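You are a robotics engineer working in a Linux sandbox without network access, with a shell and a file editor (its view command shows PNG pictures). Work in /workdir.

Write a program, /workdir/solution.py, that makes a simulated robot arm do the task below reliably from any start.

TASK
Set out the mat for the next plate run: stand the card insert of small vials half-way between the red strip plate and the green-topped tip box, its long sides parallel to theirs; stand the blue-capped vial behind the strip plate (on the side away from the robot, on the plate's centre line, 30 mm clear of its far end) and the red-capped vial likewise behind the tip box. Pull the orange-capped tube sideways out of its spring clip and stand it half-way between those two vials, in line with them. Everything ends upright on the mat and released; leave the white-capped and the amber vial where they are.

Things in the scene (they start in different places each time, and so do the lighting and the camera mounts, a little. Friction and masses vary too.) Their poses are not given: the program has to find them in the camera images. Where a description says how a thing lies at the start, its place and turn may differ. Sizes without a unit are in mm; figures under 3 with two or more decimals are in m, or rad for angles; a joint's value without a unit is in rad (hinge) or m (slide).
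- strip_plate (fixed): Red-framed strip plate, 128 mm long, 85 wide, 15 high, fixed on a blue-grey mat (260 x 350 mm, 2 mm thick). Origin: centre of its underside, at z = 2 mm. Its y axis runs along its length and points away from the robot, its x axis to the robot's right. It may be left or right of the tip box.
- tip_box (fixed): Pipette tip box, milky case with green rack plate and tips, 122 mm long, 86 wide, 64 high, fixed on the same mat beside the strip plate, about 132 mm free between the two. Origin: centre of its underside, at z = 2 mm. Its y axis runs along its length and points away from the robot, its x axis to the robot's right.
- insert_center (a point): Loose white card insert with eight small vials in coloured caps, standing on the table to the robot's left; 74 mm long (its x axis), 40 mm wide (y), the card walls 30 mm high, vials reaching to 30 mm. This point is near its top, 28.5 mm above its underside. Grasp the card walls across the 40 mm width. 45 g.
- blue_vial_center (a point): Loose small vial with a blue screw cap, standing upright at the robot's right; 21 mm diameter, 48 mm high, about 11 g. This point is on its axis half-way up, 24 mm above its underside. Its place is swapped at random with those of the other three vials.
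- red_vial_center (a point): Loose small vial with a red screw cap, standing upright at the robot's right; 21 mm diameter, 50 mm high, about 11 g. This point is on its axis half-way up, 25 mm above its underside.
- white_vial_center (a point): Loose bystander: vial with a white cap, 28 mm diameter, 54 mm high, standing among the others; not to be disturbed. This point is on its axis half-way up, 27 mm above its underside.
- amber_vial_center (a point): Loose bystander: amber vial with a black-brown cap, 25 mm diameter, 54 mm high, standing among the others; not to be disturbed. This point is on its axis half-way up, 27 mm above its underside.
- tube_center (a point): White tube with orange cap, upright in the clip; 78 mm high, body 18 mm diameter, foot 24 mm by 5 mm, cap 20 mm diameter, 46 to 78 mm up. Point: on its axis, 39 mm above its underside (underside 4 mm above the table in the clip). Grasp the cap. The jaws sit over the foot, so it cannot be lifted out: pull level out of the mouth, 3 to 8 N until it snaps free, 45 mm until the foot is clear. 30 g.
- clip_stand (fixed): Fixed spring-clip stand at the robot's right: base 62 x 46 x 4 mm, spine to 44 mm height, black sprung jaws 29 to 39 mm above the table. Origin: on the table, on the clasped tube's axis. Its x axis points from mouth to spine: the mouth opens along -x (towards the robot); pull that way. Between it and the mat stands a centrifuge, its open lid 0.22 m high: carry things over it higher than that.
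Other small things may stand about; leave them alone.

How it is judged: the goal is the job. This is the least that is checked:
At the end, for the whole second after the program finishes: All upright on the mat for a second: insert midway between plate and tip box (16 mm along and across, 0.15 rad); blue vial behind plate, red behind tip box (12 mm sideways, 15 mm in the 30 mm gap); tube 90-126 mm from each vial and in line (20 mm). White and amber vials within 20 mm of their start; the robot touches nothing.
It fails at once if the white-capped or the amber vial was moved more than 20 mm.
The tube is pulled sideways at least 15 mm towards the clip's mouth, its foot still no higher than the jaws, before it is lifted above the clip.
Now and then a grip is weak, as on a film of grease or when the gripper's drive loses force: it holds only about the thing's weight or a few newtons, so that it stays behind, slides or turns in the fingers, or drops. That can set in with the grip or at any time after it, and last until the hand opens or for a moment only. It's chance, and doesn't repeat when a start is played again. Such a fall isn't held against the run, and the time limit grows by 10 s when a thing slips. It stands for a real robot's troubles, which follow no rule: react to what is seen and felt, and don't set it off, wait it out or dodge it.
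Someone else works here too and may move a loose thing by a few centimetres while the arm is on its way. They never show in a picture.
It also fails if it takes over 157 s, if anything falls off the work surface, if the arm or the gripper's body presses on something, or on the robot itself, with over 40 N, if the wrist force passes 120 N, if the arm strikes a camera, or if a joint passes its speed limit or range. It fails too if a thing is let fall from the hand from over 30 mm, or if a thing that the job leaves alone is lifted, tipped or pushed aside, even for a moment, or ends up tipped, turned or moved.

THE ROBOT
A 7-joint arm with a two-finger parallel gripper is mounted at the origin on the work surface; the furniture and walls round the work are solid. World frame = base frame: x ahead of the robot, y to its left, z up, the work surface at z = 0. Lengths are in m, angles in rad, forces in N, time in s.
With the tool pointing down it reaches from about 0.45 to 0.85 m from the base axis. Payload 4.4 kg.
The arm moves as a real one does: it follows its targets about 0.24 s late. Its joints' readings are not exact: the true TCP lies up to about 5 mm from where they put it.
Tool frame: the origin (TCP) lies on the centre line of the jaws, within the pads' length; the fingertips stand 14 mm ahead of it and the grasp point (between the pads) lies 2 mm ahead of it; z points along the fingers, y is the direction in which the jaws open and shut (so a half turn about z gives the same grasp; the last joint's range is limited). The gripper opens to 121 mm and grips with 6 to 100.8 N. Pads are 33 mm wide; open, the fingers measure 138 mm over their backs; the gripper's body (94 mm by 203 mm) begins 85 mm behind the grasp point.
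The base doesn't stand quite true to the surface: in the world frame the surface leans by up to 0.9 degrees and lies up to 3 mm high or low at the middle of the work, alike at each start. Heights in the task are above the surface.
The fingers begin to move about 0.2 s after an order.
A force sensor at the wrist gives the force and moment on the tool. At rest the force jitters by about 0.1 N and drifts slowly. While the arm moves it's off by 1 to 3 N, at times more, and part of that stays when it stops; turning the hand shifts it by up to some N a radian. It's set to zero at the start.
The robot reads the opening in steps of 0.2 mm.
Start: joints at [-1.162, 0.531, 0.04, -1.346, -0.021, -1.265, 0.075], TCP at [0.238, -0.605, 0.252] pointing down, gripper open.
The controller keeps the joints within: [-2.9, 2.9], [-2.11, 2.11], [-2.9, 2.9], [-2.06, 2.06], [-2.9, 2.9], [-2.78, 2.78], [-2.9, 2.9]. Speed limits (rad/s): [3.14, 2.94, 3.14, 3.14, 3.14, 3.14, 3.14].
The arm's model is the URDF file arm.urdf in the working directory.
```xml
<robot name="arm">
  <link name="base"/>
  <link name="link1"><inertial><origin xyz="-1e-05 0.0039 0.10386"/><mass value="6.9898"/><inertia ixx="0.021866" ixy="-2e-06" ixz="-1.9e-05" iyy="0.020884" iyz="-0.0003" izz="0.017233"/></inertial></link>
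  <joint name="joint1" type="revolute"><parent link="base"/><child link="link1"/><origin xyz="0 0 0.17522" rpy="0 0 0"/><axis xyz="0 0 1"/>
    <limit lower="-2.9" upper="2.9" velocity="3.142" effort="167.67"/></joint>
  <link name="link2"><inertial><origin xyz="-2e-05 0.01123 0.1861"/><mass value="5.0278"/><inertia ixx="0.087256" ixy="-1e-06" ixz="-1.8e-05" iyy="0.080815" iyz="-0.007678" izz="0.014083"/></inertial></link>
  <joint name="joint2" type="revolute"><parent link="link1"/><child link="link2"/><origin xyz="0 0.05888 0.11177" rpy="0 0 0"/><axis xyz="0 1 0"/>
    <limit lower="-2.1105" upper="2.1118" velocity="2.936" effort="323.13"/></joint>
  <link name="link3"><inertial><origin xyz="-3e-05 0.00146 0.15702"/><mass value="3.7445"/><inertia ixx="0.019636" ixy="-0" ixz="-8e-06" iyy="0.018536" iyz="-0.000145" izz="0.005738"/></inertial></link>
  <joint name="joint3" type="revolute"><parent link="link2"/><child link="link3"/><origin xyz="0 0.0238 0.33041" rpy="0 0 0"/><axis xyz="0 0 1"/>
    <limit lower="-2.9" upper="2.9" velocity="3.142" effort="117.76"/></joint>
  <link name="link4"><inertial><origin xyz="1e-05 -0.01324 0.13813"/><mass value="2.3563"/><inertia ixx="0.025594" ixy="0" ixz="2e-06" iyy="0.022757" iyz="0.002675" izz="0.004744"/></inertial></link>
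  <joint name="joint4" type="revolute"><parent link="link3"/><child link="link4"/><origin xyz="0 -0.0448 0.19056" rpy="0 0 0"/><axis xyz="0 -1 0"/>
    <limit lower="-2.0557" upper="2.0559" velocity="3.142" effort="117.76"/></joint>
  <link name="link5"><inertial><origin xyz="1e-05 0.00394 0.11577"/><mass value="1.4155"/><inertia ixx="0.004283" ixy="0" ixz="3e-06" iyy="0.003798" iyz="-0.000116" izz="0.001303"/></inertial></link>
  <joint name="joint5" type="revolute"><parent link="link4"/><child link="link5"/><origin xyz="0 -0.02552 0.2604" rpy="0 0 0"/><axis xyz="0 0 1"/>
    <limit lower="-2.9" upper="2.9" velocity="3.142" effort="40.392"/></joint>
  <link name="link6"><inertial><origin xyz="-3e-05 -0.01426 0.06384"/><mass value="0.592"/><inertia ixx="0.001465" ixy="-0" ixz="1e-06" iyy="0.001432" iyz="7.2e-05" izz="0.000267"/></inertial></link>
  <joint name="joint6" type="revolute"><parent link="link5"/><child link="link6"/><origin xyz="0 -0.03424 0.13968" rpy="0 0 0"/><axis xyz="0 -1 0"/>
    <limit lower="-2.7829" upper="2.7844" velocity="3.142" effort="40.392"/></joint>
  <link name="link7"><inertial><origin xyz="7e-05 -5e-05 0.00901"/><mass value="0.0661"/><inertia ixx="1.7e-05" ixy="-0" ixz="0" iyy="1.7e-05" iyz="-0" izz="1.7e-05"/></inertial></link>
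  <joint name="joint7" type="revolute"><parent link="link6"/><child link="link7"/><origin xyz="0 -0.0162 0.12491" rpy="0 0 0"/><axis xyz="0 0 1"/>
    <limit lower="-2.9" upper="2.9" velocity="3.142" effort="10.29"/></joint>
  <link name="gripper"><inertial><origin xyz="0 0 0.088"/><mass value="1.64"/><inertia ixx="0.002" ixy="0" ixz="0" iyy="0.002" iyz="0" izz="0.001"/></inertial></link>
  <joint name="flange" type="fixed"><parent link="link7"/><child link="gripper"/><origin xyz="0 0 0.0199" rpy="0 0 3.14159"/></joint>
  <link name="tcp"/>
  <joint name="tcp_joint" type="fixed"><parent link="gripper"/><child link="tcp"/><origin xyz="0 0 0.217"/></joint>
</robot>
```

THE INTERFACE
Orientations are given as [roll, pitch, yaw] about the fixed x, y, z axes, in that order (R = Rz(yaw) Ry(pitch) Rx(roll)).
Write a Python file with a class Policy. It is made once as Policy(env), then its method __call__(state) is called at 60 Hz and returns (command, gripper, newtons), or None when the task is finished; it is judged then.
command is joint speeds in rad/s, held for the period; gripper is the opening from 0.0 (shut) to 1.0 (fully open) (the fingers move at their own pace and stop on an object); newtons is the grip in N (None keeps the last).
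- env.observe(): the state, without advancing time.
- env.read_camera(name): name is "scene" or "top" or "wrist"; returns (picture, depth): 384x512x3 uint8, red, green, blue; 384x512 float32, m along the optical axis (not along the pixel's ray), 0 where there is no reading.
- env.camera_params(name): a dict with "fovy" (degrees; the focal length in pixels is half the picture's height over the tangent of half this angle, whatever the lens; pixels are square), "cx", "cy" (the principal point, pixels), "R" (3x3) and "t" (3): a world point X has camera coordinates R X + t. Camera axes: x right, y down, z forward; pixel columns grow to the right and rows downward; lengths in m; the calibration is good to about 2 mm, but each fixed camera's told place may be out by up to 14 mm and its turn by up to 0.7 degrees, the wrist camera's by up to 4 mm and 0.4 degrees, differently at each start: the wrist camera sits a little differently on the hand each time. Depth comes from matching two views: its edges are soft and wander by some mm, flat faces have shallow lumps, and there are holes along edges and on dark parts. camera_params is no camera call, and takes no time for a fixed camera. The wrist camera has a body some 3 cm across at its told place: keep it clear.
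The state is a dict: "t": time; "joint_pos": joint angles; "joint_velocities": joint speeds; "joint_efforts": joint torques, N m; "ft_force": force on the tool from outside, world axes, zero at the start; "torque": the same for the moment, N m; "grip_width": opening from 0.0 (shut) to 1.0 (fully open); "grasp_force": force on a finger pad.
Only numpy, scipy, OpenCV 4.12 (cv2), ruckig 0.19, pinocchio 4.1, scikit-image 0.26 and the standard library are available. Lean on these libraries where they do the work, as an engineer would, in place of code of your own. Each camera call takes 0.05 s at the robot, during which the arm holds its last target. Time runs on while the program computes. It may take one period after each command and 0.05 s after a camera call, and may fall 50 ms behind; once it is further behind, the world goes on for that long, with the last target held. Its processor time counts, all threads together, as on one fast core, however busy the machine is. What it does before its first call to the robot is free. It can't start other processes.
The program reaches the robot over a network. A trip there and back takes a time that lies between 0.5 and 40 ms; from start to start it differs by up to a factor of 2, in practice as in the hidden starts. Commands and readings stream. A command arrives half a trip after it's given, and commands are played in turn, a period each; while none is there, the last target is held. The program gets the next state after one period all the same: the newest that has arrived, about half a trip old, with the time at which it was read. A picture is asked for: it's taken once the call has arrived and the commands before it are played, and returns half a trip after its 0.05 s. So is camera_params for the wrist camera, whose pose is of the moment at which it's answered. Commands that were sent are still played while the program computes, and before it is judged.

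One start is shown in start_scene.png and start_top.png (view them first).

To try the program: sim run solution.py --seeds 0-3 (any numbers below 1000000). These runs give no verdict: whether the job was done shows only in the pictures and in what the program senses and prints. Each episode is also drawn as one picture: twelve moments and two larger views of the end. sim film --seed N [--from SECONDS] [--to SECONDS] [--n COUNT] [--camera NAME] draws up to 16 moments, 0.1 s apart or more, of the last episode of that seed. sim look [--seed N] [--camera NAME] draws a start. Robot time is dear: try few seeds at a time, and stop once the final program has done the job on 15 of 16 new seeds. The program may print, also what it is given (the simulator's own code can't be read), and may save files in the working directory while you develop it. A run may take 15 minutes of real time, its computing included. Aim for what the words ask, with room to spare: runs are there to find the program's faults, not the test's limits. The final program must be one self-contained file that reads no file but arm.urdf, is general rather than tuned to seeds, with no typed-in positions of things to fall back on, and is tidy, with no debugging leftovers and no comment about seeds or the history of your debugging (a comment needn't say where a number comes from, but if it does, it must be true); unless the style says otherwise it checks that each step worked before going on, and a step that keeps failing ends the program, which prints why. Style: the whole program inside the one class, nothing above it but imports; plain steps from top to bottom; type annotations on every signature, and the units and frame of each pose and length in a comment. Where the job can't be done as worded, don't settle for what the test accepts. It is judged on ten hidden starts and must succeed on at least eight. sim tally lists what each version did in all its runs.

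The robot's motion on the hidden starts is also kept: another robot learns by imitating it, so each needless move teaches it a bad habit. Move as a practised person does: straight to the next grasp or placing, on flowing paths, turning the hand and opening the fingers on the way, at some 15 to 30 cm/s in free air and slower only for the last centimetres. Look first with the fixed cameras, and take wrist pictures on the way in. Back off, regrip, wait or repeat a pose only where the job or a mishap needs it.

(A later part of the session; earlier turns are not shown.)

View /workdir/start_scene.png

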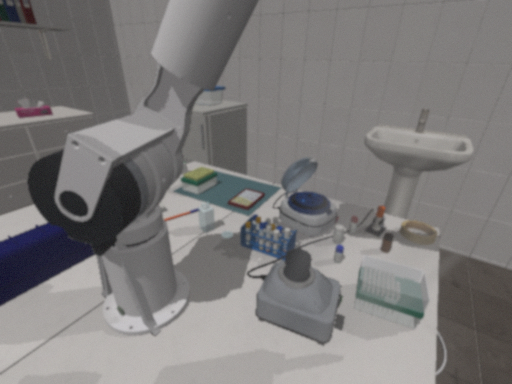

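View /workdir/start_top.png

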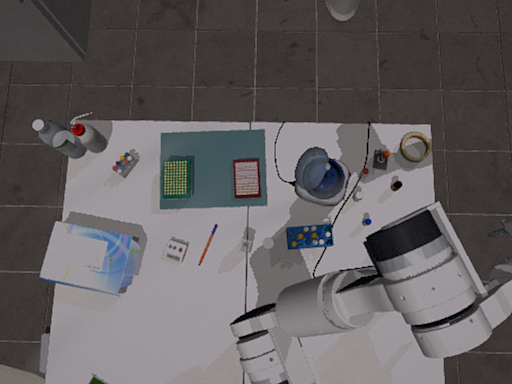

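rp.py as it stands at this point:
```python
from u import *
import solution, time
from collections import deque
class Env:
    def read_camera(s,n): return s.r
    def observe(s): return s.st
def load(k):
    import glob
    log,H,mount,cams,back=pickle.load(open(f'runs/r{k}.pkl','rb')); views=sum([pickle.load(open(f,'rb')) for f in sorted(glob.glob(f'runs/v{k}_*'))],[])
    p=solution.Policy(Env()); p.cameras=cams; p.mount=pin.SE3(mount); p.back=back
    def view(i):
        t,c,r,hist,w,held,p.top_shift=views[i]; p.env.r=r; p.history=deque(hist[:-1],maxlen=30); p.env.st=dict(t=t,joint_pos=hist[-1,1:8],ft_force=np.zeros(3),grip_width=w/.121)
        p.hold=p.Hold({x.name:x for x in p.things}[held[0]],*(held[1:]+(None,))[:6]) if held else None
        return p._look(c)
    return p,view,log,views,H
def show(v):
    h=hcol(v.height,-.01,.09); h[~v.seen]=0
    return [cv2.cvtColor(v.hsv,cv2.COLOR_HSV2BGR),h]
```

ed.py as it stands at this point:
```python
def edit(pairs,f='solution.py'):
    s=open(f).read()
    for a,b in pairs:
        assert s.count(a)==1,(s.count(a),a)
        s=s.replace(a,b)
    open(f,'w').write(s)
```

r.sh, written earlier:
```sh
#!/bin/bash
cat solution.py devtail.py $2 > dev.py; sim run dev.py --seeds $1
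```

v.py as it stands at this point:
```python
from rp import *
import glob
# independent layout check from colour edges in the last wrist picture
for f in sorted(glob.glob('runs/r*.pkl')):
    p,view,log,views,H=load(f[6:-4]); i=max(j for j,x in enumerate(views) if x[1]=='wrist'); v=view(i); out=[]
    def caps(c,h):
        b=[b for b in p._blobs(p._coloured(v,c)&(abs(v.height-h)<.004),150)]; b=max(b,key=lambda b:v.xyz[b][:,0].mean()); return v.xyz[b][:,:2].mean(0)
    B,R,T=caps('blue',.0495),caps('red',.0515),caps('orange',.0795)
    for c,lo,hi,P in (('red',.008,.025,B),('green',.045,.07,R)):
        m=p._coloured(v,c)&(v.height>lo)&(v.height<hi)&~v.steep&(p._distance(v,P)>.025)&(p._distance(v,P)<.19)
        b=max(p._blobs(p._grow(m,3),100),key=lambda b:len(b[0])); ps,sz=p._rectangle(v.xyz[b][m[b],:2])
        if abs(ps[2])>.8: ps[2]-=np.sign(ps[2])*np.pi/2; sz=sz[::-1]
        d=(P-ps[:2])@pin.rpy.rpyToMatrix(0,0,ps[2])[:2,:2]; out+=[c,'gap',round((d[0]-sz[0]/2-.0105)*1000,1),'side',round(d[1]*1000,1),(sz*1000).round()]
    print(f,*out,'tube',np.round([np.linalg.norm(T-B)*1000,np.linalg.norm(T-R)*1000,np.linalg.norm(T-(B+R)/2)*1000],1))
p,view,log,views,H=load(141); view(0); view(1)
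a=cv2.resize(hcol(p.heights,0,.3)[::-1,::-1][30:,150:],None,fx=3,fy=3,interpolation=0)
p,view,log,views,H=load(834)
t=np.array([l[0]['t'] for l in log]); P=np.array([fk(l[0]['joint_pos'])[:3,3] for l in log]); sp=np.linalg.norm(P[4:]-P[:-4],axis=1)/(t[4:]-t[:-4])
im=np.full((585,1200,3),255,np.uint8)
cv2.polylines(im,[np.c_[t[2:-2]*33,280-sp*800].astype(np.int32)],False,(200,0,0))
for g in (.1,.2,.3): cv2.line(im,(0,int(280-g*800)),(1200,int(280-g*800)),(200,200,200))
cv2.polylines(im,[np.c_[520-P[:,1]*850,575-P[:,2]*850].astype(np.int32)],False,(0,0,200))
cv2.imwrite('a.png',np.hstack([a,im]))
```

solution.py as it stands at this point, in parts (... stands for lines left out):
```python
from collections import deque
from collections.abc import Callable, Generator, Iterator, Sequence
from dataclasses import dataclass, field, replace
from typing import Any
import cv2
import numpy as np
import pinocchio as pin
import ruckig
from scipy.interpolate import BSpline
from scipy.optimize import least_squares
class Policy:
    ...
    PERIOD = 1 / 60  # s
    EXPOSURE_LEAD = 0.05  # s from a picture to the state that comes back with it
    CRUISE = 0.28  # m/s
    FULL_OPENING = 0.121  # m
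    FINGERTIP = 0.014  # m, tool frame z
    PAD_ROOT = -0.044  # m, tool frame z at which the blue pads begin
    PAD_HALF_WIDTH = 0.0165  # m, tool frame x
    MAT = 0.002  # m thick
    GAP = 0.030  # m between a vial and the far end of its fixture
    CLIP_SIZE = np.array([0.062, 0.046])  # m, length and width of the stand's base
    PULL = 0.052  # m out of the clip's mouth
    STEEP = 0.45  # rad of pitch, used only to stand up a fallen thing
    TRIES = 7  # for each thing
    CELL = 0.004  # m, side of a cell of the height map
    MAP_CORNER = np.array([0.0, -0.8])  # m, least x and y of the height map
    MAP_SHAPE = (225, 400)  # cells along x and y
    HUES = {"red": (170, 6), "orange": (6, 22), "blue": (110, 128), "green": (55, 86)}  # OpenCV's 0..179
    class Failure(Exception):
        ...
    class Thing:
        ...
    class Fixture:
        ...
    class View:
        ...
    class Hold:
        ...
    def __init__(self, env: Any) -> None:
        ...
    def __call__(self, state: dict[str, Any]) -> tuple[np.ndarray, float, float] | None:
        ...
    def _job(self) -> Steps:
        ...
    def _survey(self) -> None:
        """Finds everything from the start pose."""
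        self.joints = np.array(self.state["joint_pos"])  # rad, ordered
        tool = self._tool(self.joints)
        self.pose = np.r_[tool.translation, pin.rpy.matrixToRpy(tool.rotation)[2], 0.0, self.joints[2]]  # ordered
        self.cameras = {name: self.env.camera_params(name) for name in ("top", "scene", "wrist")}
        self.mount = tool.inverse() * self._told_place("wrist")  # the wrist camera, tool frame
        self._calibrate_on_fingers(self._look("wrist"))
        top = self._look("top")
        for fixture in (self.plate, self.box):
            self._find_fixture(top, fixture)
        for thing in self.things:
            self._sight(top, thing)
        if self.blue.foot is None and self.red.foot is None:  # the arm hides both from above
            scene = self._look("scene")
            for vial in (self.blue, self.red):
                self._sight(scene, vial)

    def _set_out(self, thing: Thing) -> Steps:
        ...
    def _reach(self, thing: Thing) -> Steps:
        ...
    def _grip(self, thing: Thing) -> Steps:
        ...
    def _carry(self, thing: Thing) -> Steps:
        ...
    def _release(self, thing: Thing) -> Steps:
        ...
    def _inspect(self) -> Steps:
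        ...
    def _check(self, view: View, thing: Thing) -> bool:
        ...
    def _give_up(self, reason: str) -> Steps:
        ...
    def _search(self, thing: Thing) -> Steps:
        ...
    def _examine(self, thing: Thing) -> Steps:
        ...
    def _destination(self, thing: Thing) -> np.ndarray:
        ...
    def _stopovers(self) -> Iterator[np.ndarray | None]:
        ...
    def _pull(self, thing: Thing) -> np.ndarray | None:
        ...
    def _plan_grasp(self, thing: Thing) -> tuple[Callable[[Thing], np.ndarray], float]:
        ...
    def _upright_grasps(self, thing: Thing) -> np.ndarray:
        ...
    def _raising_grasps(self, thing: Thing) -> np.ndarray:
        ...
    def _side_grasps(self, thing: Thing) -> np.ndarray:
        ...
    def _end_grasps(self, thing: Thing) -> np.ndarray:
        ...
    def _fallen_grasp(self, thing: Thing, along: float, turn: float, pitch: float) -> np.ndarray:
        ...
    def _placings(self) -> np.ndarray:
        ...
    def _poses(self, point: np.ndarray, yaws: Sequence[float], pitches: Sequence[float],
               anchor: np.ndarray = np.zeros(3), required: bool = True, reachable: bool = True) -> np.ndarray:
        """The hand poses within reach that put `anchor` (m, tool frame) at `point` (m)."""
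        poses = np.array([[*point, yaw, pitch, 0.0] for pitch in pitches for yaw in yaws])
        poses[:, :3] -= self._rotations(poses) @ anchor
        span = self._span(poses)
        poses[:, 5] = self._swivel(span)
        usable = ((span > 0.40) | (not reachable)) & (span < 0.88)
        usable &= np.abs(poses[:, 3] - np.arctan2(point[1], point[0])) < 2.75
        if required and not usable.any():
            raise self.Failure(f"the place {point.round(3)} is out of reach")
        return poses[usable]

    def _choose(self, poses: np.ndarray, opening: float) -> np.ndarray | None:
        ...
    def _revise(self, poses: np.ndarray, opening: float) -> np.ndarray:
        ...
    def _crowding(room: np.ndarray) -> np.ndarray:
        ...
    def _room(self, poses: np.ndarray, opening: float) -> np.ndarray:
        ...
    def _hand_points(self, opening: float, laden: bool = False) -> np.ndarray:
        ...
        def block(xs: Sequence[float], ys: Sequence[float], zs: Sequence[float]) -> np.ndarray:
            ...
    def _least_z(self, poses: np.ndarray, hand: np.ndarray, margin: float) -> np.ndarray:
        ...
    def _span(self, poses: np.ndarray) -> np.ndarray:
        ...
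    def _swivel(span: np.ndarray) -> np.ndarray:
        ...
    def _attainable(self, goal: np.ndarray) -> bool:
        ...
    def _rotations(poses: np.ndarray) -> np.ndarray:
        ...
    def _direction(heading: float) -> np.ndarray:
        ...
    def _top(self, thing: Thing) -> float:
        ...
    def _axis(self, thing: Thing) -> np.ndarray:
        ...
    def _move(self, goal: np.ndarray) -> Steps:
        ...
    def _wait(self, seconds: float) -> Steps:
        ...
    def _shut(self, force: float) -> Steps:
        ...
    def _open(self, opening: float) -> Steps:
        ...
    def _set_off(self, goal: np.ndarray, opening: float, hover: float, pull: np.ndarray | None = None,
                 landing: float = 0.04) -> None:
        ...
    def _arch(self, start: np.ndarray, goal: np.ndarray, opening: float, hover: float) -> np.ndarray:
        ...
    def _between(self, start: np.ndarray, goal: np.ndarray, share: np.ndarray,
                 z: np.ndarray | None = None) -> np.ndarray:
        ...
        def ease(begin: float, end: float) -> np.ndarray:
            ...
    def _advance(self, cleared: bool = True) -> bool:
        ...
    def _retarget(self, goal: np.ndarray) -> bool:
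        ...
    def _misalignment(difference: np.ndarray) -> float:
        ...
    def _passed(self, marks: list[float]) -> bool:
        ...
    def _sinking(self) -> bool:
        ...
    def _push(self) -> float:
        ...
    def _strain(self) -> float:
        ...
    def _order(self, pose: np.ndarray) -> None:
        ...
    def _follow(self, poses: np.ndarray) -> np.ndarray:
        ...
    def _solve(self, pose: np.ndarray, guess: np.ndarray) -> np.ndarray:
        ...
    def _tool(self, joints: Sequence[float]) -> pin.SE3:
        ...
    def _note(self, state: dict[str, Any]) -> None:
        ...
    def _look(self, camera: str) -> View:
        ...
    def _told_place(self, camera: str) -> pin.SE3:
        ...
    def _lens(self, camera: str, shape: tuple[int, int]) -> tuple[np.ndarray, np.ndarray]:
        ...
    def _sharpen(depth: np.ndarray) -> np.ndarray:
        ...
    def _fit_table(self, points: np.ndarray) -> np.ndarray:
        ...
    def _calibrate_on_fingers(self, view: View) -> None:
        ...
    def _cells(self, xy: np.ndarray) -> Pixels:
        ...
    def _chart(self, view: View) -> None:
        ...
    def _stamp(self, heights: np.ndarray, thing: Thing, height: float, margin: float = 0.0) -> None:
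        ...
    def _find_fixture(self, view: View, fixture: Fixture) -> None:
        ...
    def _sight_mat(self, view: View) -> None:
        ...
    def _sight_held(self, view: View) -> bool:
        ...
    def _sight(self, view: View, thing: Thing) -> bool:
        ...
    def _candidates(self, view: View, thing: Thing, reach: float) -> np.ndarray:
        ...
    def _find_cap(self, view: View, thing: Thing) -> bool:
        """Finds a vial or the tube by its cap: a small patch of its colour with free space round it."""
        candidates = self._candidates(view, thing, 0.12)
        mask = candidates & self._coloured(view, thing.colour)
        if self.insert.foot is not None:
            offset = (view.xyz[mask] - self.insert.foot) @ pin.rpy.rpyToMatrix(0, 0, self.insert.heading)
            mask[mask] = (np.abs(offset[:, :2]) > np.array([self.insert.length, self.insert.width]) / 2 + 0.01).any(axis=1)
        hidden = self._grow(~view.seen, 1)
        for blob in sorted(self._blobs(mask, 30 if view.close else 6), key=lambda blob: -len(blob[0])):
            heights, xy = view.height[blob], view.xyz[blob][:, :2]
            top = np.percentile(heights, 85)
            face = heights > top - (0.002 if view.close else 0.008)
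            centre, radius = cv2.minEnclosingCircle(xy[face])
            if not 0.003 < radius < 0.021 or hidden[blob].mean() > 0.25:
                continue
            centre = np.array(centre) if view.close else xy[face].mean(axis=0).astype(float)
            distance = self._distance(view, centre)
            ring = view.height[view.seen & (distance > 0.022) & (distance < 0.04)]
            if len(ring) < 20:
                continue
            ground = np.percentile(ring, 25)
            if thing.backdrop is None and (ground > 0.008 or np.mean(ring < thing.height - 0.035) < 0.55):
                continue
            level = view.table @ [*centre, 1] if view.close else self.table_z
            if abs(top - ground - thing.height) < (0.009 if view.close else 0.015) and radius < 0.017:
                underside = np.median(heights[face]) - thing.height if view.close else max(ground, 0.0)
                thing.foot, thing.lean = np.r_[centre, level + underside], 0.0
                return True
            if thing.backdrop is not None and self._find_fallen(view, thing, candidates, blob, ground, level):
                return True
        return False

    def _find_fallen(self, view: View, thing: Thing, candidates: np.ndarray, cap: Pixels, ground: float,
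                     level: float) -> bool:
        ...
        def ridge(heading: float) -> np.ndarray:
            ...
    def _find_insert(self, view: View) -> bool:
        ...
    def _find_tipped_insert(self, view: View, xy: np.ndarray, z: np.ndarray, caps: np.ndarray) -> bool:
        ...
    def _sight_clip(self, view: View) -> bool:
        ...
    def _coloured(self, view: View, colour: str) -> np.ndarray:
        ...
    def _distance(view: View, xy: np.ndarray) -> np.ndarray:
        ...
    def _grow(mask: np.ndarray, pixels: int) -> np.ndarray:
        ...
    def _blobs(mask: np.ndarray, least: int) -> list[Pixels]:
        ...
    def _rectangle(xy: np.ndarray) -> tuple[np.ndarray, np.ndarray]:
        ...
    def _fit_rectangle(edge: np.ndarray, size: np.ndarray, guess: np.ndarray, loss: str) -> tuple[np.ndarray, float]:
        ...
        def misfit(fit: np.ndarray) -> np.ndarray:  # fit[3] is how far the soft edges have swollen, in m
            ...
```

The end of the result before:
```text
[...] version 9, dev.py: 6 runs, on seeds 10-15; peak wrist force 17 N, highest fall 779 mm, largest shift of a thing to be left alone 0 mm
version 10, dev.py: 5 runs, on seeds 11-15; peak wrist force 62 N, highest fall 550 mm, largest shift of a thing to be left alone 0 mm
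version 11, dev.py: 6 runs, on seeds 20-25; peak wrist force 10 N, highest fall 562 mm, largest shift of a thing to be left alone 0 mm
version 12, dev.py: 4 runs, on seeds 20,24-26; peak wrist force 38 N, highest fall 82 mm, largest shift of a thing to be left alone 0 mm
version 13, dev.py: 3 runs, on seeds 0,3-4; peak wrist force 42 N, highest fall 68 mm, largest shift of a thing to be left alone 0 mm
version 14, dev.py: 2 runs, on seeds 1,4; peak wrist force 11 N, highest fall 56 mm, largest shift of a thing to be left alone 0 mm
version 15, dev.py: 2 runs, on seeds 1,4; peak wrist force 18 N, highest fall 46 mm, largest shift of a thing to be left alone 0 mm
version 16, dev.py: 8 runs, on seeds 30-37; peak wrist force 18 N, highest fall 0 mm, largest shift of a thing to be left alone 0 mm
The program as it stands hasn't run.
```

```bash
cd /workdir && cat > t1.py <<'E'
from rp import *
import glob,sys
np.set_printoptions(precision=3,suppress=True,linewidth=220)
for f in sorted(glob.glob('runs/r*.pkl'),key=os.path.getmtime)[-8:]:
    k=f[6:-4]
    p,view,log,views,H=load(k)
    P=np.array([l[1] for l in log]); 
    # per-leg peaks
    z=P[:,2]; from scipy.signal import find_peaks
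    pk,_=find_peaks(z,prominence=.02); print(k,z[0],z[pk])
p,view,log,views,H=load('141')
p._note(log[0][0]); p.joints=np.array(log[0][0]['joint_pos']); p.pose=log[0][1].copy()
view(0); top=view(1)
for fx in (p.plate,p.box): p._find_fixture(top,fx)
for t in p.things: p._sight(top,t); print(t.name,t.foot)
p._note(log[0][0])
old=p._arch
def arch(start,goal,opening,hover):
    shares=np.linspace(0,1,41); track=p._between(start,goal,shares); hand=p._hand_points(max(opening,p.width))
    print(start,goal); 
    for m in (0,.012,.024): print(m,p._least_z(track,hand,m))
    hand=p._hand_points(opening)
    print(p._least_z(track,hand,.024))
    r=old(start,goal,opening,hover); print(r[::4,2]); return r
p._arch=arch
t=min((p.blue,p.red),key=lambda v:np.linalg.norm(v.foot-p.pose[:3]))
g=p._reach(t); next(g)
cv2.imwrite('o.png',cv2.resize(hcol(p.heights,-.01,.25)[20:160,20:200],None,fx=5,fy=5,interpolation=0))
E
sed -i '1a import os' t1.py; python3 t1.py
```

```text
141 0.25177732751087917 [0.357 0.284 0.276 0.286 0.263 0.312 0.197 0.165]
834 0.2517726825693956 [0.286 0.277 0.279 0.279 0.315 0.195 0.126]
251 0.25176863708127384 [0.281 0.276 0.288 0.258 0.311 0.185 0.142]
554 0.2517620414645673 [0.291 0.278 0.284 0.268 0.317 0.196 0.16 ]
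330 0.2517703948040324 [0.28  0.277 0.289 0.245 0.302 0.185 0.134]
960 0.25176444145721893 [0.286 0.281 0.289 0.273 0.317 0.186 0.127]
276 0.25176861946139617 [0.284 0.27  0.286 0.276 0.322 0.187 0.165]
698 0.2517714658199848 [0.154 0.284 0.277 0.28  0.278 0.321 0.185 0.168]
insert [ 0.456  0.402 -0.007]
blue vial [ 0.374 -0.246 -0.006]
red vial None
tube [ 0.569 -0.35  -0.006]
Traceback (most recent call last):
  File "/workdir/t1.py", line 27, in <module>
    t=min((p.blue,p.red),key=lambda v:np.linalg.norm(v.foot-p.pose[:3]))
  File "/workdir/t1.py", line 27, in <lambda>
    t=min((p.blue,p.red),key=lambda v:np.linalg.norm(v.foot-p.pose[:3]))
                                                     ~~~~~~^~~~~~~~~~~
TypeError: unsupported operand type(s) for -: 'NoneType' and 'float'
```

```bash
cd /workdir && sed -i 's/^t=min.*/t=p.blue/' t1.py && python3 t1.py | tail -n +13
```

View /workdir/o.png

```text
[ 0.238 -0.605  0.252 -1.196  0.     0.04 ] [ 0.374 -0.246  0.022 -1.047  0.    -0.597]
0 [-0.002 -0.002 -0.002 -0.002 -0.002 -0.002 -0.002 -0.002 -0.002 -0.002 -0.002 -0.002 -0.002 -0.002 -0.002 -0.002  0.025 -0.002  0.028 -0.002 -0.002 -0.002 -0.002 -0.002 -0.002 -0.002 -0.002 -0.002 -0.002 -0.002 -0.002
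 -0.002 -0.002 -0.002 -0.002 -0.002 -0.002 -0.002  0.07   0.075  0.076]
0.012 [-0.002 -0.002 -0.002 -0.002 -0.002 -0.002 -0.002 -0.002 -0.002 -0.002 -0.002 -0.002 -0.002 -0.002 -0.002  0.025  0.048  0.059  0.059  0.048 -0.002 -0.002 -0.002 -0.002 -0.002 -0.002 -0.002 -0.002 -0.002 -0.002 -0.002
 -0.002  0.056  0.056  0.056  0.056 -0.002  0.072  0.075  0.076  0.084]
0.024 [-0.002 -0.002 -0.002 -0.002 -0.002 -0.002 -0.002 -0.002 -0.002 -0.002 -0.002 -0.002 -0.002  0.025  0.048  0.049  0.062  0.065  0.065  0.066  0.065 -0.002 -0.002 -0.002 -0.002 -0.002 -0.002 -0.002 -0.002 -0.002  0.056
  0.056  0.056  0.056  0.056  0.056  0.075  0.076  0.078  0.085  0.102]
[-0.002 -0.002 -0.002 -0.002 -0.002 -0.002 -0.002  0.071  0.071  0.071  0.071  0.071  0.071  0.071  0.071  0.071  0.071  0.071  0.071  0.034 -0.002 -0.002 -0.002 -0.002 -0.002 -0.002 -0.002 -0.002 -0.002 -0.002 -0.002
 -0.002 -0.002  0.056  0.056  0.056  0.056  0.056  0.056  0.056  0.102]
[0.252 0.251 0.25  0.248 0.245 0.241 0.237 0.232 0.225 0.218 0.211 0.202 0.193 0.183 0.173 0.162 0.151 0.139 0.126 0.113 0.099]
```

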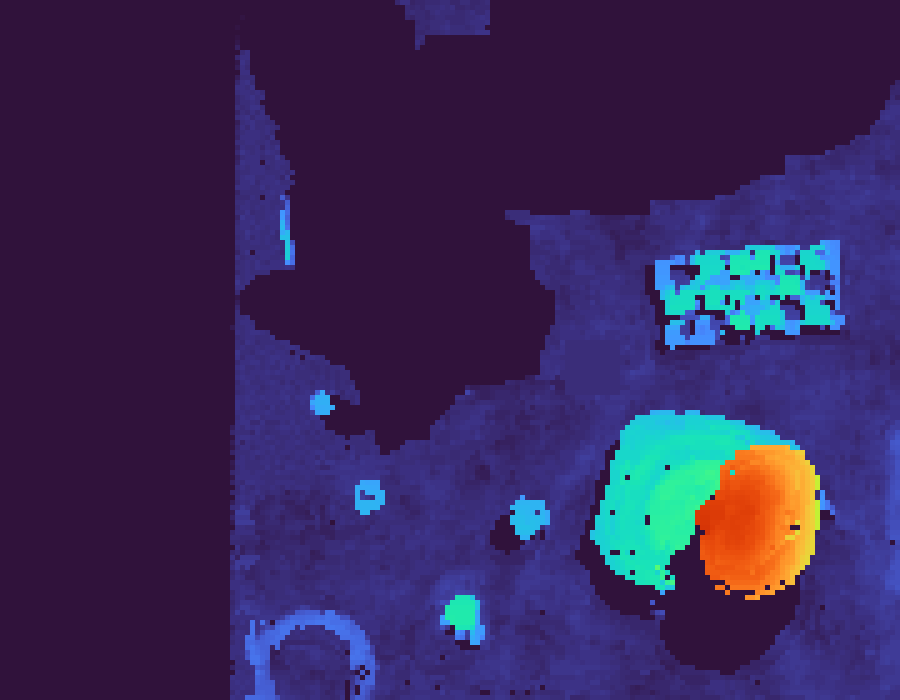

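```bash
cd /workdir && sed -i 's/^view(0); top=view(1)/p.mount=p._tool(p.joints).inverse()*p._told_place("wrist"); v0=view(0); m=v0.seen\&(v0.height>.15); print("ghost",m.sum(),v0.local[m][:20], v0.steep[m].mean()); top=view(1)/' t1.py && python3 t1.py | tail -n +9
```

```text
ghost 334 [[ 0.008 -0.06   0.032]
 [ 0.008 -0.059  0.032]
 [ 0.014 -0.057  0.006]
 [ 0.01  -0.059  0.021]
 [ 0.01  -0.058  0.021]
 [ 0.015 -0.057  0.002]
 [ 0.014 -0.057  0.005]
 [ 0.01  -0.058  0.019]
 [ 0.01  -0.057  0.019]
 [ 0.014 -0.057  0.001]
 [ 0.013 -0.057  0.006]
 [ 0.01  -0.058  0.017]
 [ 0.01  -0.057  0.017]
 [ 0.014 -0.057 -0.002]
 [ 0.013 -0.057  0.002]
 [ 0.012 -0.057  0.005]
 [ 0.009 -0.058  0.017]
 [ 0.009 -0.057  0.016]
 [ 0.015 -0.057 -0.006]
 [ 0.014 -0.057 -0.003]] 0.12275449101796407
insert [ 0.456  0.402 -0.006]
blue vial [ 0.374 -0.246 -0.005]
red vial None
tube [ 0.569 -0.35  -0.005]
[ 0.238 -0.605  0.252 -1.196  0.     0.04 ] [ 0.374 -0.246  0.023 -1.047  0.    -0.595]
0 [ 0.209 -0.001  0.209 -0.001  0.197  0.115 -0.001 -0.001  0.079 -0.001 -0.001 -0.001 -0.001 -0.001 -0.001 -0.001  0.026  0.032 -0.001 -0.001 -0.001 -0.001 -0.001 -0.001 -0.001 -0.001 -0.001 -0.001 -0.001 -0.001 -0.001
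 -0.001 -0.001 -0.001 -0.001 -0.001 -0.001 -0.001  0.071  0.076  0.078]
0.012 [ 0.306  0.306  0.209  0.209  0.209  0.209  0.189  0.182  0.114  0.114  0.114 -0.001 -0.001 -0.001 -0.001  0.029  0.049  0.061  0.061  0.036 -0.001 -0.001 -0.001 -0.001 -0.001 -0.001 -0.001 -0.001 -0.001 -0.001 -0.001
 -0.001  0.057  0.057  0.057  0.057 -0.001  0.073  0.076  0.078  0.086]
0.024 [ 0.306  0.306  0.306  0.209  0.209  0.209  0.209  0.209  0.189  0.114  0.114  0.114 -0.001  0.029  0.049  0.058  0.063  0.067  0.067  0.067  0.067 -0.001 -0.001 -0.001 -0.001 -0.001 -0.001 -0.001 -0.001 -0.001  0.057
  0.057  0.057  0.057  0.057  0.057  0.076  0.078  0.08   0.087  0.103]
[ 0.209  0.306  0.306  0.306  0.306  0.306  0.286  0.209  0.189  0.114  0.114  0.114  0.072  0.072  0.072  0.072  0.072  0.072  0.072 -0.001 -0.001 -0.001 -0.001 -0.001 -0.001 -0.001 -0.001 -0.001 -0.001 -0.001 -0.001
 -0.001 -0.001  0.057  0.057  0.057  0.057  0.057  0.057  0.057  0.103]
[0.321 0.336 0.347 0.354 0.357 0.355 0.35  0.341 0.327 0.31  0.288 0.265 0.243 0.222 0.202 0.182 0.164 0.147 0.13  0.115 0.101]
```

```bash
cd /workdir && python3 - <<'E'
from ed import edit
edit([
('''        self._calibrate_on_fingers(self._look("wrist"))
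''','''        self._calibrate_on_fingers(self._look("wrist"))
        self.heights.fill(-1)  # the uncalibrated picture may have charted the fingers
        self._look("wrist")
'''),
('''            mask[mask] = (np.abs(offset[:, :2]) > np.array([self.insert.length, self.insert.width]) / 2 + 0.01).any(axis=1)
''','''            half_size = np.array([self.insert.length, self.insert.width]) / 2
            mask[mask] = (np.abs(offset[:, :2]) > half_size + 0.01).any(axis=1)
'''),
('''anchor: np.ndarray = np.zeros(3), required''','''anchor: Sequence[float] = (0, 0, 0), required'''),
('''        """The hand poses within reach that put `anchor` (m, tool frame) at `point` (m)."""
''','''        """The hand poses within reach that put `anchor` (m, tool frame) at `point` (m).

        If there is none and one is `required`, the job ends. Unless they must be `reachable` as they are, poses too
        near the shoulder are kept, for the caller to raise.
        """
'''),
])
E
awk 'length>120{print FILENAME": "FNR}' solution.py; python3 -m pyflakes solution.py 2>&1 | head; python3 - <<'E'
import ast
t=ast.parse(open('/workdir/solution.py').read())
for n in ast.walk(t):
    if isinstance(n,ast.FunctionDef):
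        if n.returns is None or any(a.annotation is None and a.arg!='self' for a in n.args.args): print(n.name)
print([type(x).__name__ for x in t.body])
src=open('/workdir/solution.py').read()
for n in ast.walk(t):
    if isinstance(n,ast.FunctionDef) and src.count(n.name)<2: print('unused',n.name)
E
grep -n -i -E "seed|debug|todo" solution.py; sim run solution.py --seeds 100-103
```

```text
['ImportFrom', 'ImportFrom', 'ImportFrom', 'ImportFrom', 'Import', 'Import', 'Import', 'Import', 'ImportFrom', 'ImportFrom', 'ClassDef']
unused __init__
unused __call__
seed 100: ran (36.31 s)
  peaks (forces smoothed over 0.04 s; joint_speed as a share of its limit): {'wrist_N': 8.65, 'joint_speed': 0.44}
  printed:
    The mat is set out.
seed 101: ran (36.73 s)
  peaks (forces smoothed over 0.04 s; joint_speed as a share of its limit): {'wrist_N': 10.03, 'joint_speed': 0.42}
  printed:
    The mat is set out.
seed 102: ran (37.55 s)
  peaks (forces smoothed over 0.04 s; joint_speed as a share of its limit): {'wrist_N': 10.5, 'joint_speed': 0.42}; upsets: ['insert was moved 26 mm at 16.6 s']
  printed:
    The mat is set out.
seed 103: ran (36.98 s)
  peaks (forces smoothed over 0.04 s; joint_speed as a share of its limit): {'wrist_N': 8.51, 'joint_speed': 0.43}; upsets: ['insert was moved 18 mm at 16.3 s']
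  printed:
    The mat is set out.
seed 100 drawn, picture: /workdir/pics/film_61_100.png
seed 101 drawn, picture: /workdir/pics/film_61_101.png
seed 102 drawn, picture: /workdir/pics/film_61_102.png
seed 103 drawn, picture: /workdir/pics/film_61_103.png
4 run
```

View /workdir/pics/film_61_100.png

View /workdir/pics/film_61_102.png

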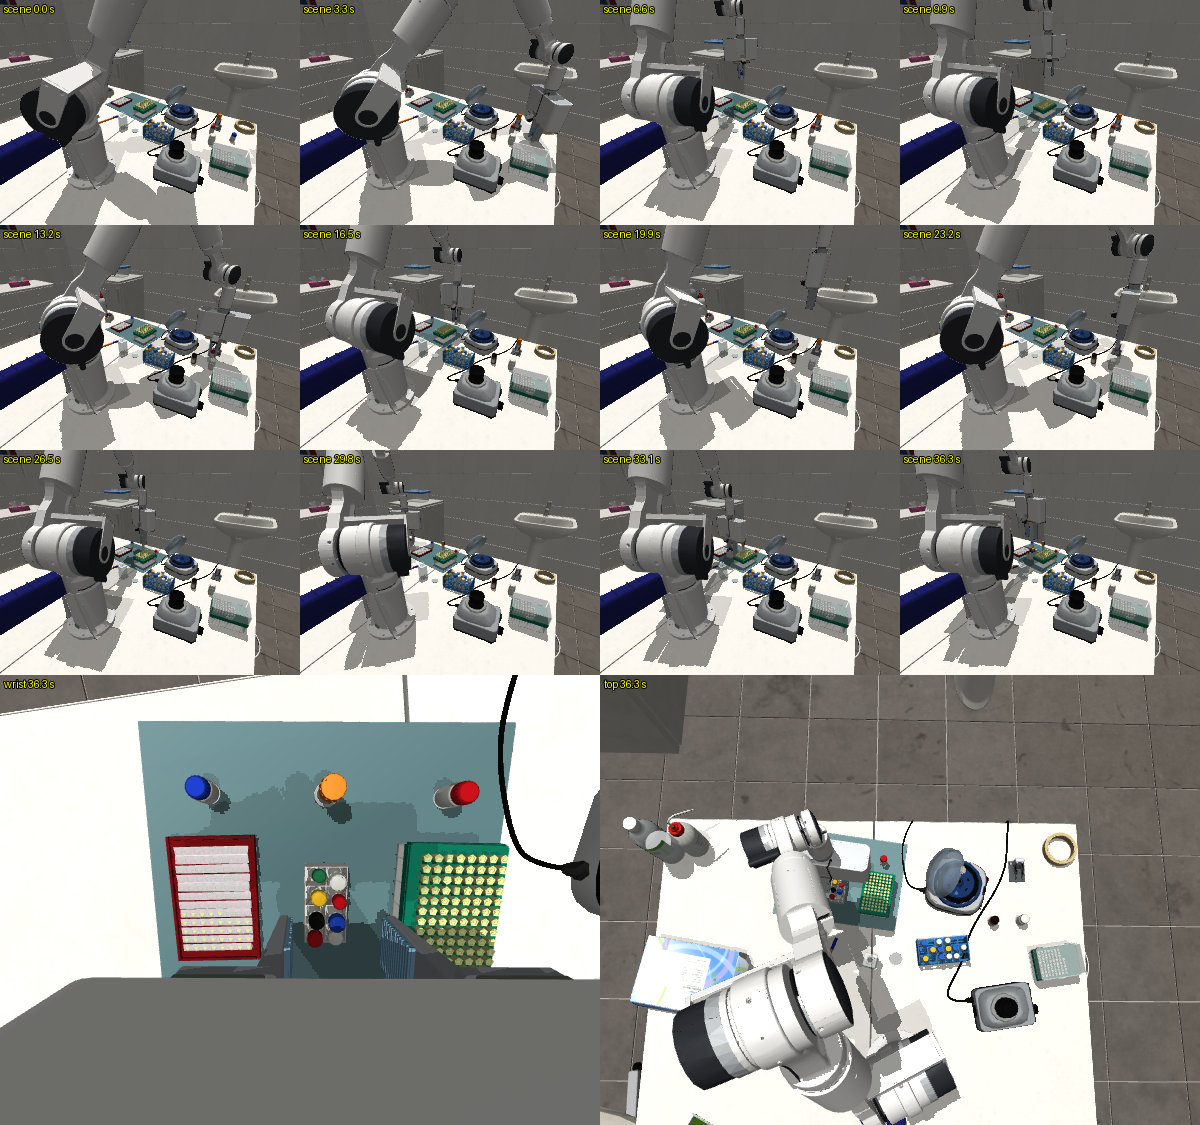

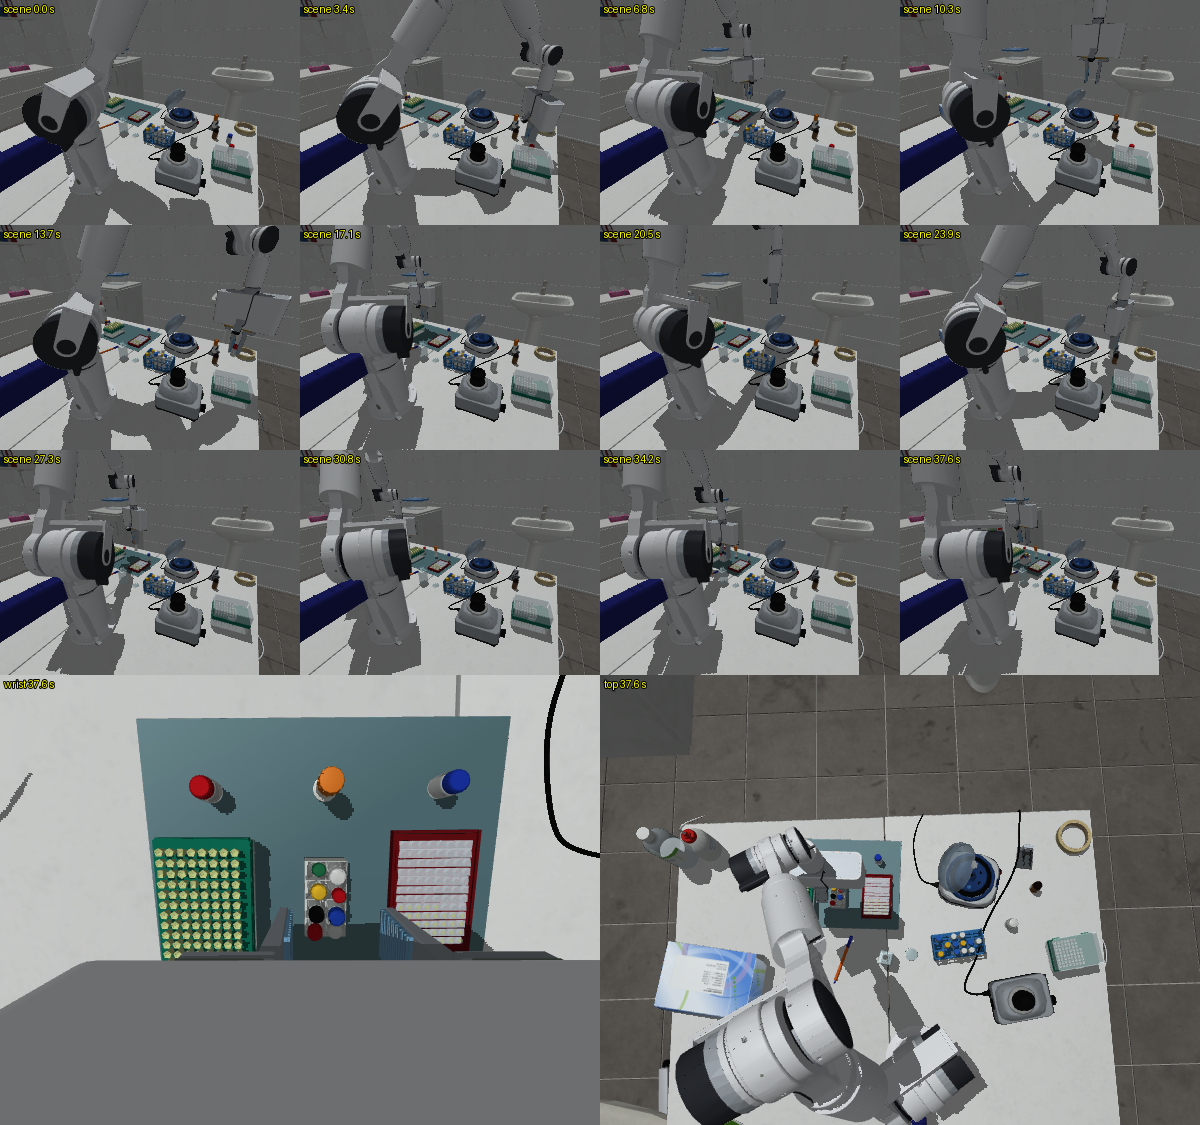

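```bash
cd /workdir && sim run solution.py --seeds 104-109
```

```text
seed 104: ran (36.32 s, 0.06 s of it while the program computed)
  peaks (forces smoothed over 0.04 s; joint_speed as a share of its limit): {'wrist_N': 11.28, 'joint_speed': 0.37}
  printed:
    The mat is set out.
seed 105: ran (39.53 s)
  peaks (forces smoothed over 0.04 s; joint_speed as a share of its limit): {'wrist_N': 8.11, 'joint_speed': 0.44}; upsets: ['insert was moved 29 mm at 8.0 s']
  printed:
    There is no room for the hand at the insert.
    There is no room for the hand at the insert.
    There is no room for the hand at the insert.
    There is no room for the hand at the insert.
    There is no room for the hand at the insert.
    There is no room for the hand at the insert.
    There is no room for the hand at the insert.
    Stopped: the insert is not in place after 7 tries.
seed 106: ran (36.14 s)
  peaks (forces smoothed over 0.04 s; joint_speed as a share of its limit): {'wrist_N': 11.53, 'joint_speed': 0.37}
  printed:
    The mat is set out.
seed 107: ran (36.68 s, 0.05 s of it while the program computed)
  peaks (forces smoothed over 0.04 s; joint_speed as a share of its limit): {'wrist_N': 9.71, 'joint_speed': 0.43}
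  printed:
    The mat is set out.
seed 108: ran (36.06 s)
  peaks (forces smoothed over 0.04 s; joint_speed as a share of its limit): {'wrist_N': 11.18, 'joint_speed': 0.44}; upsets: ['insert was moved 27 mm at 15.1 s']
  printed:
    The mat is set out.
seed 109: ran (36.69 s)
  peaks (forces smoothed over 0.04 s; joint_speed as a share of its limit): {'wrist_N': 8.23, 'joint_speed': 0.44}
  printed:
    The mat is set out.
seed 104 drawn, picture: /workdir/pics/film_67_104.png
seed 105 drawn, picture: /workdir/pics/film_67_105.png
seed 106 drawn, picture: /workdir/pics/film_67_106.png
seed 107 drawn, picture: /workdir/pics/film_67_107.png
seed 108 drawn, picture: /workdir/pics/film_67_108.png
seed 109 drawn, picture: /workdir/pics/film_67_109.png
6 run
```

View /workdir/pics/film_67_105.png

```bash
cd /workdir && ./r.sh 105
```

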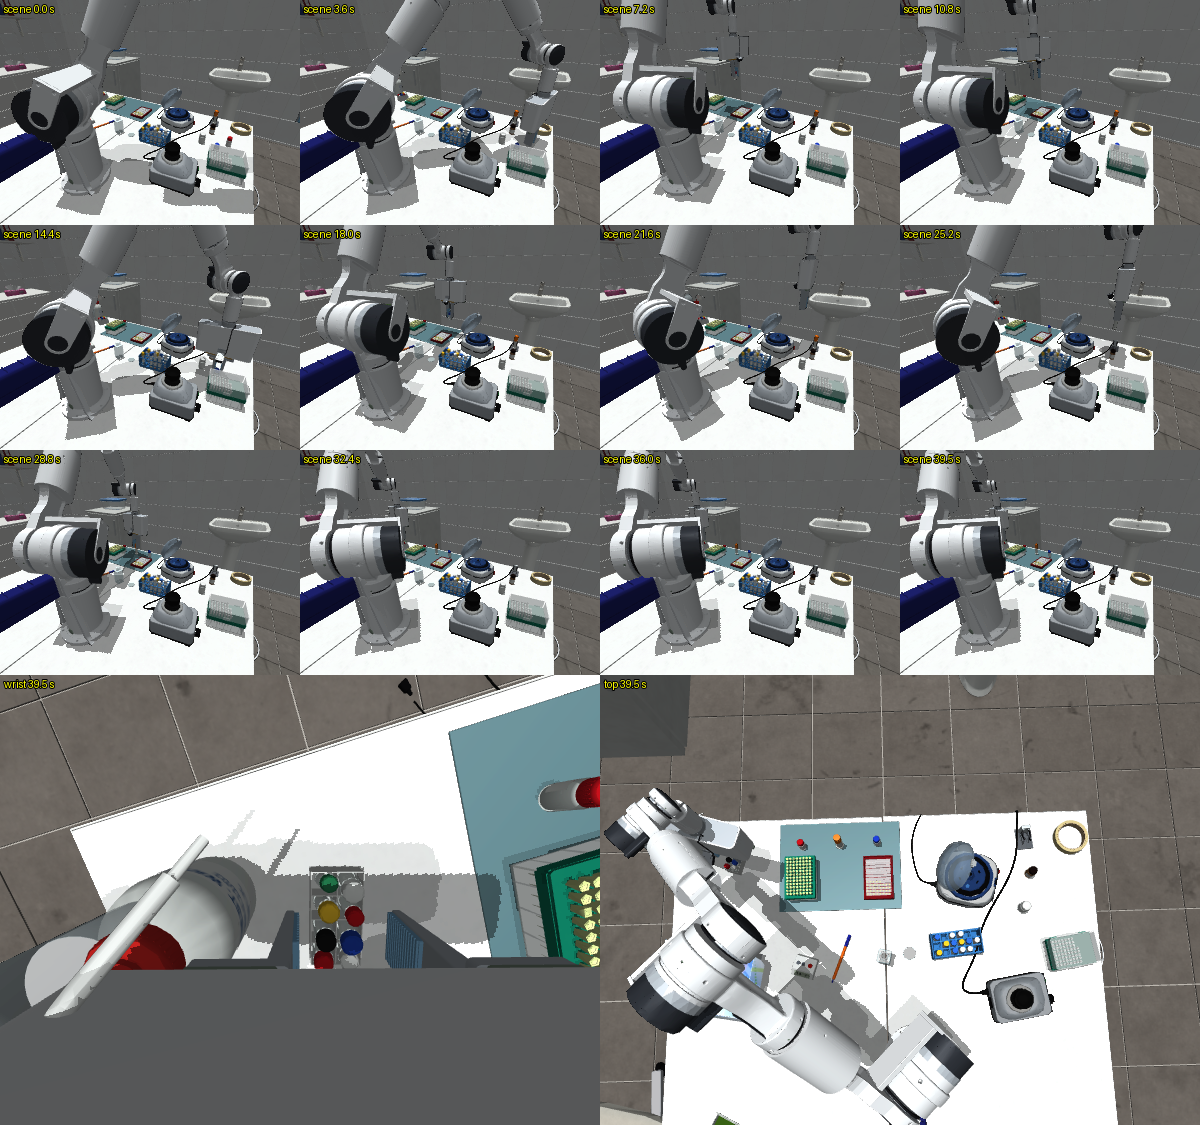

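```text
seed 105: ran (39.67 s, 0.07 s of it while the program computed)
  peaks (forces smoothed over 0.04 s; joint_speed as a share of its limit): {'wrist_N': 8.11, 'joint_speed': 0.44}; upsets: ['insert was moved 29 mm at 8.0 s']
  printed:
    0.16 go [ 0.4427 -0.4092  0.0246 -1.8326  0.     -0.    ] lid 0.215 len 0.41 top 0.252 op 0.041 room 0.004
    1.78 sight 5 wrist red vial True [ 0.4292 -0.4311 -0.0026] hd 0.000 lean 0.00 
    3.71 go [ 0.6112  0.3237  0.0295  1.3064  0.     -0.    ] lid 0.215 len 1.07 top 0.286 op 0.036 room 0.016
    9.00 sight 13 top tube True [ 0.5935 -0.341   0.0052] hd 0.000 lean 0.00 [ 0.5935 -0.341   0.    ]
    9.20 go [ 0.3504 -0.3885  0.0324  0.      0.     -0.    ] lid 0.212 len 1.02 top 0.273 op 0.041 room 0.008
    14.47 go [ 0.6007  0.0876  0.027   0.0061  0.     -0.    ] lid 0.217 len 0.88 top 0.291 op 0.036 room 0.024
    19.27 go [ 0.5928 -0.3402  0.0656 -1.5708  0.     -0.    ] lid 0.214 len 0.69 top 0.247 op 0.040 room 0.008
    23.48 go [ 0.5999  0.1974  0.064  -0.2536  0.     -0.    ] lid 0.214 len 0.86 top 0.299 op 0.034 room 0.024
    28.73 go [ 0.5538  0.4882  0.0245 -0.3154  0.     -0.    ] lid 0.214 len 0.53 top 0.212 op 0.056 room 0.0
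    30.82 give up at [ 0.5605  0.492   0.1197 -0.2858  0.      0.    ] 0.095
    There is no room for the hand at the insert.
    31.11 go [ 0.5606  0.4928  0.0261 -0.2921  0.     -0.    ] lid 0.214 len 0.22 top 0.165 op 0.056 room 0.0
    32.08 give up at [ 0.5611  0.4921  0.1185 -0.2973  0.      0.    ] 0.092
    There is no room for the hand at the insert.
    32.37 go [ 0.561   0.4919  0.0258 -0.3092  0.     -0.    ] lid 0.214 len 0.21 top 0.159 op 0.056 room 0.0
    33.26 give up at [ 0.5611  0.4925  0.1204 -0.2955  0.      0.    ] 0.094
    There is no room for the hand at the insert.
    33.54 go [ 0.5609  0.4914  0.0257 -0.3067  0.     -0.    ] lid 0.214 len 0.21 top 0.159 op 0.056 room 0.0
    34.43 give up at [ 0.5612  0.4925  0.119  -0.3004  0.      0.    ] 0.093
    There is no room for the hand at the insert.
    34.72 go [ 0.5612  0.4918  0.0258 -0.3102  0.     -0.    ] lid 0.214 len 0.21 top 0.159 op 0.056 room 0.0
    35.60 give up at [ 0.5608  0.4923  0.1198 -0.2964  0.      0.    ] 0.094
    There is no room for the hand at the insert.
    35.88 go [ 0.561   0.4917  0.026  -0.2966  0.     -0.    ] lid 0.214 len 0.21 top 0.159 op 0.056 room 0.0
    36.77 give up at [ 0.5604  0.4922  0.1192 -0.2975  0.      0.    ] 0.093
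    There is no room for the hand at the insert.
    37.06 go [ 0.5611  0.492   0.026  -0.3074  0.     -0.    ] lid 0.214 len 0.21 top 0.159 op 0.056 room 0.0
    37.95 give up at [ 0.5612  0.492   0.1199 -0.2932  0.      0.    ] 0.094
    There is no room for the hand at the insert.
    Stopped: the insert is not in place after 7 tries.
    38.23 END insert False [ 64.8922 295.8724] -0.326 8
    38.23 END blue vial True [0.3931 2.3352]  1
    38.23 END red vial True [-0.2841  0.1298]  1
    38.23 END tube True [ 0.1816 -1.4698]  1
    saved 565
    grip events [] maxF (8.9, 23.8)
seed 105 drawn, picture: /workdir/pics/film_68_105.png
1 run
```

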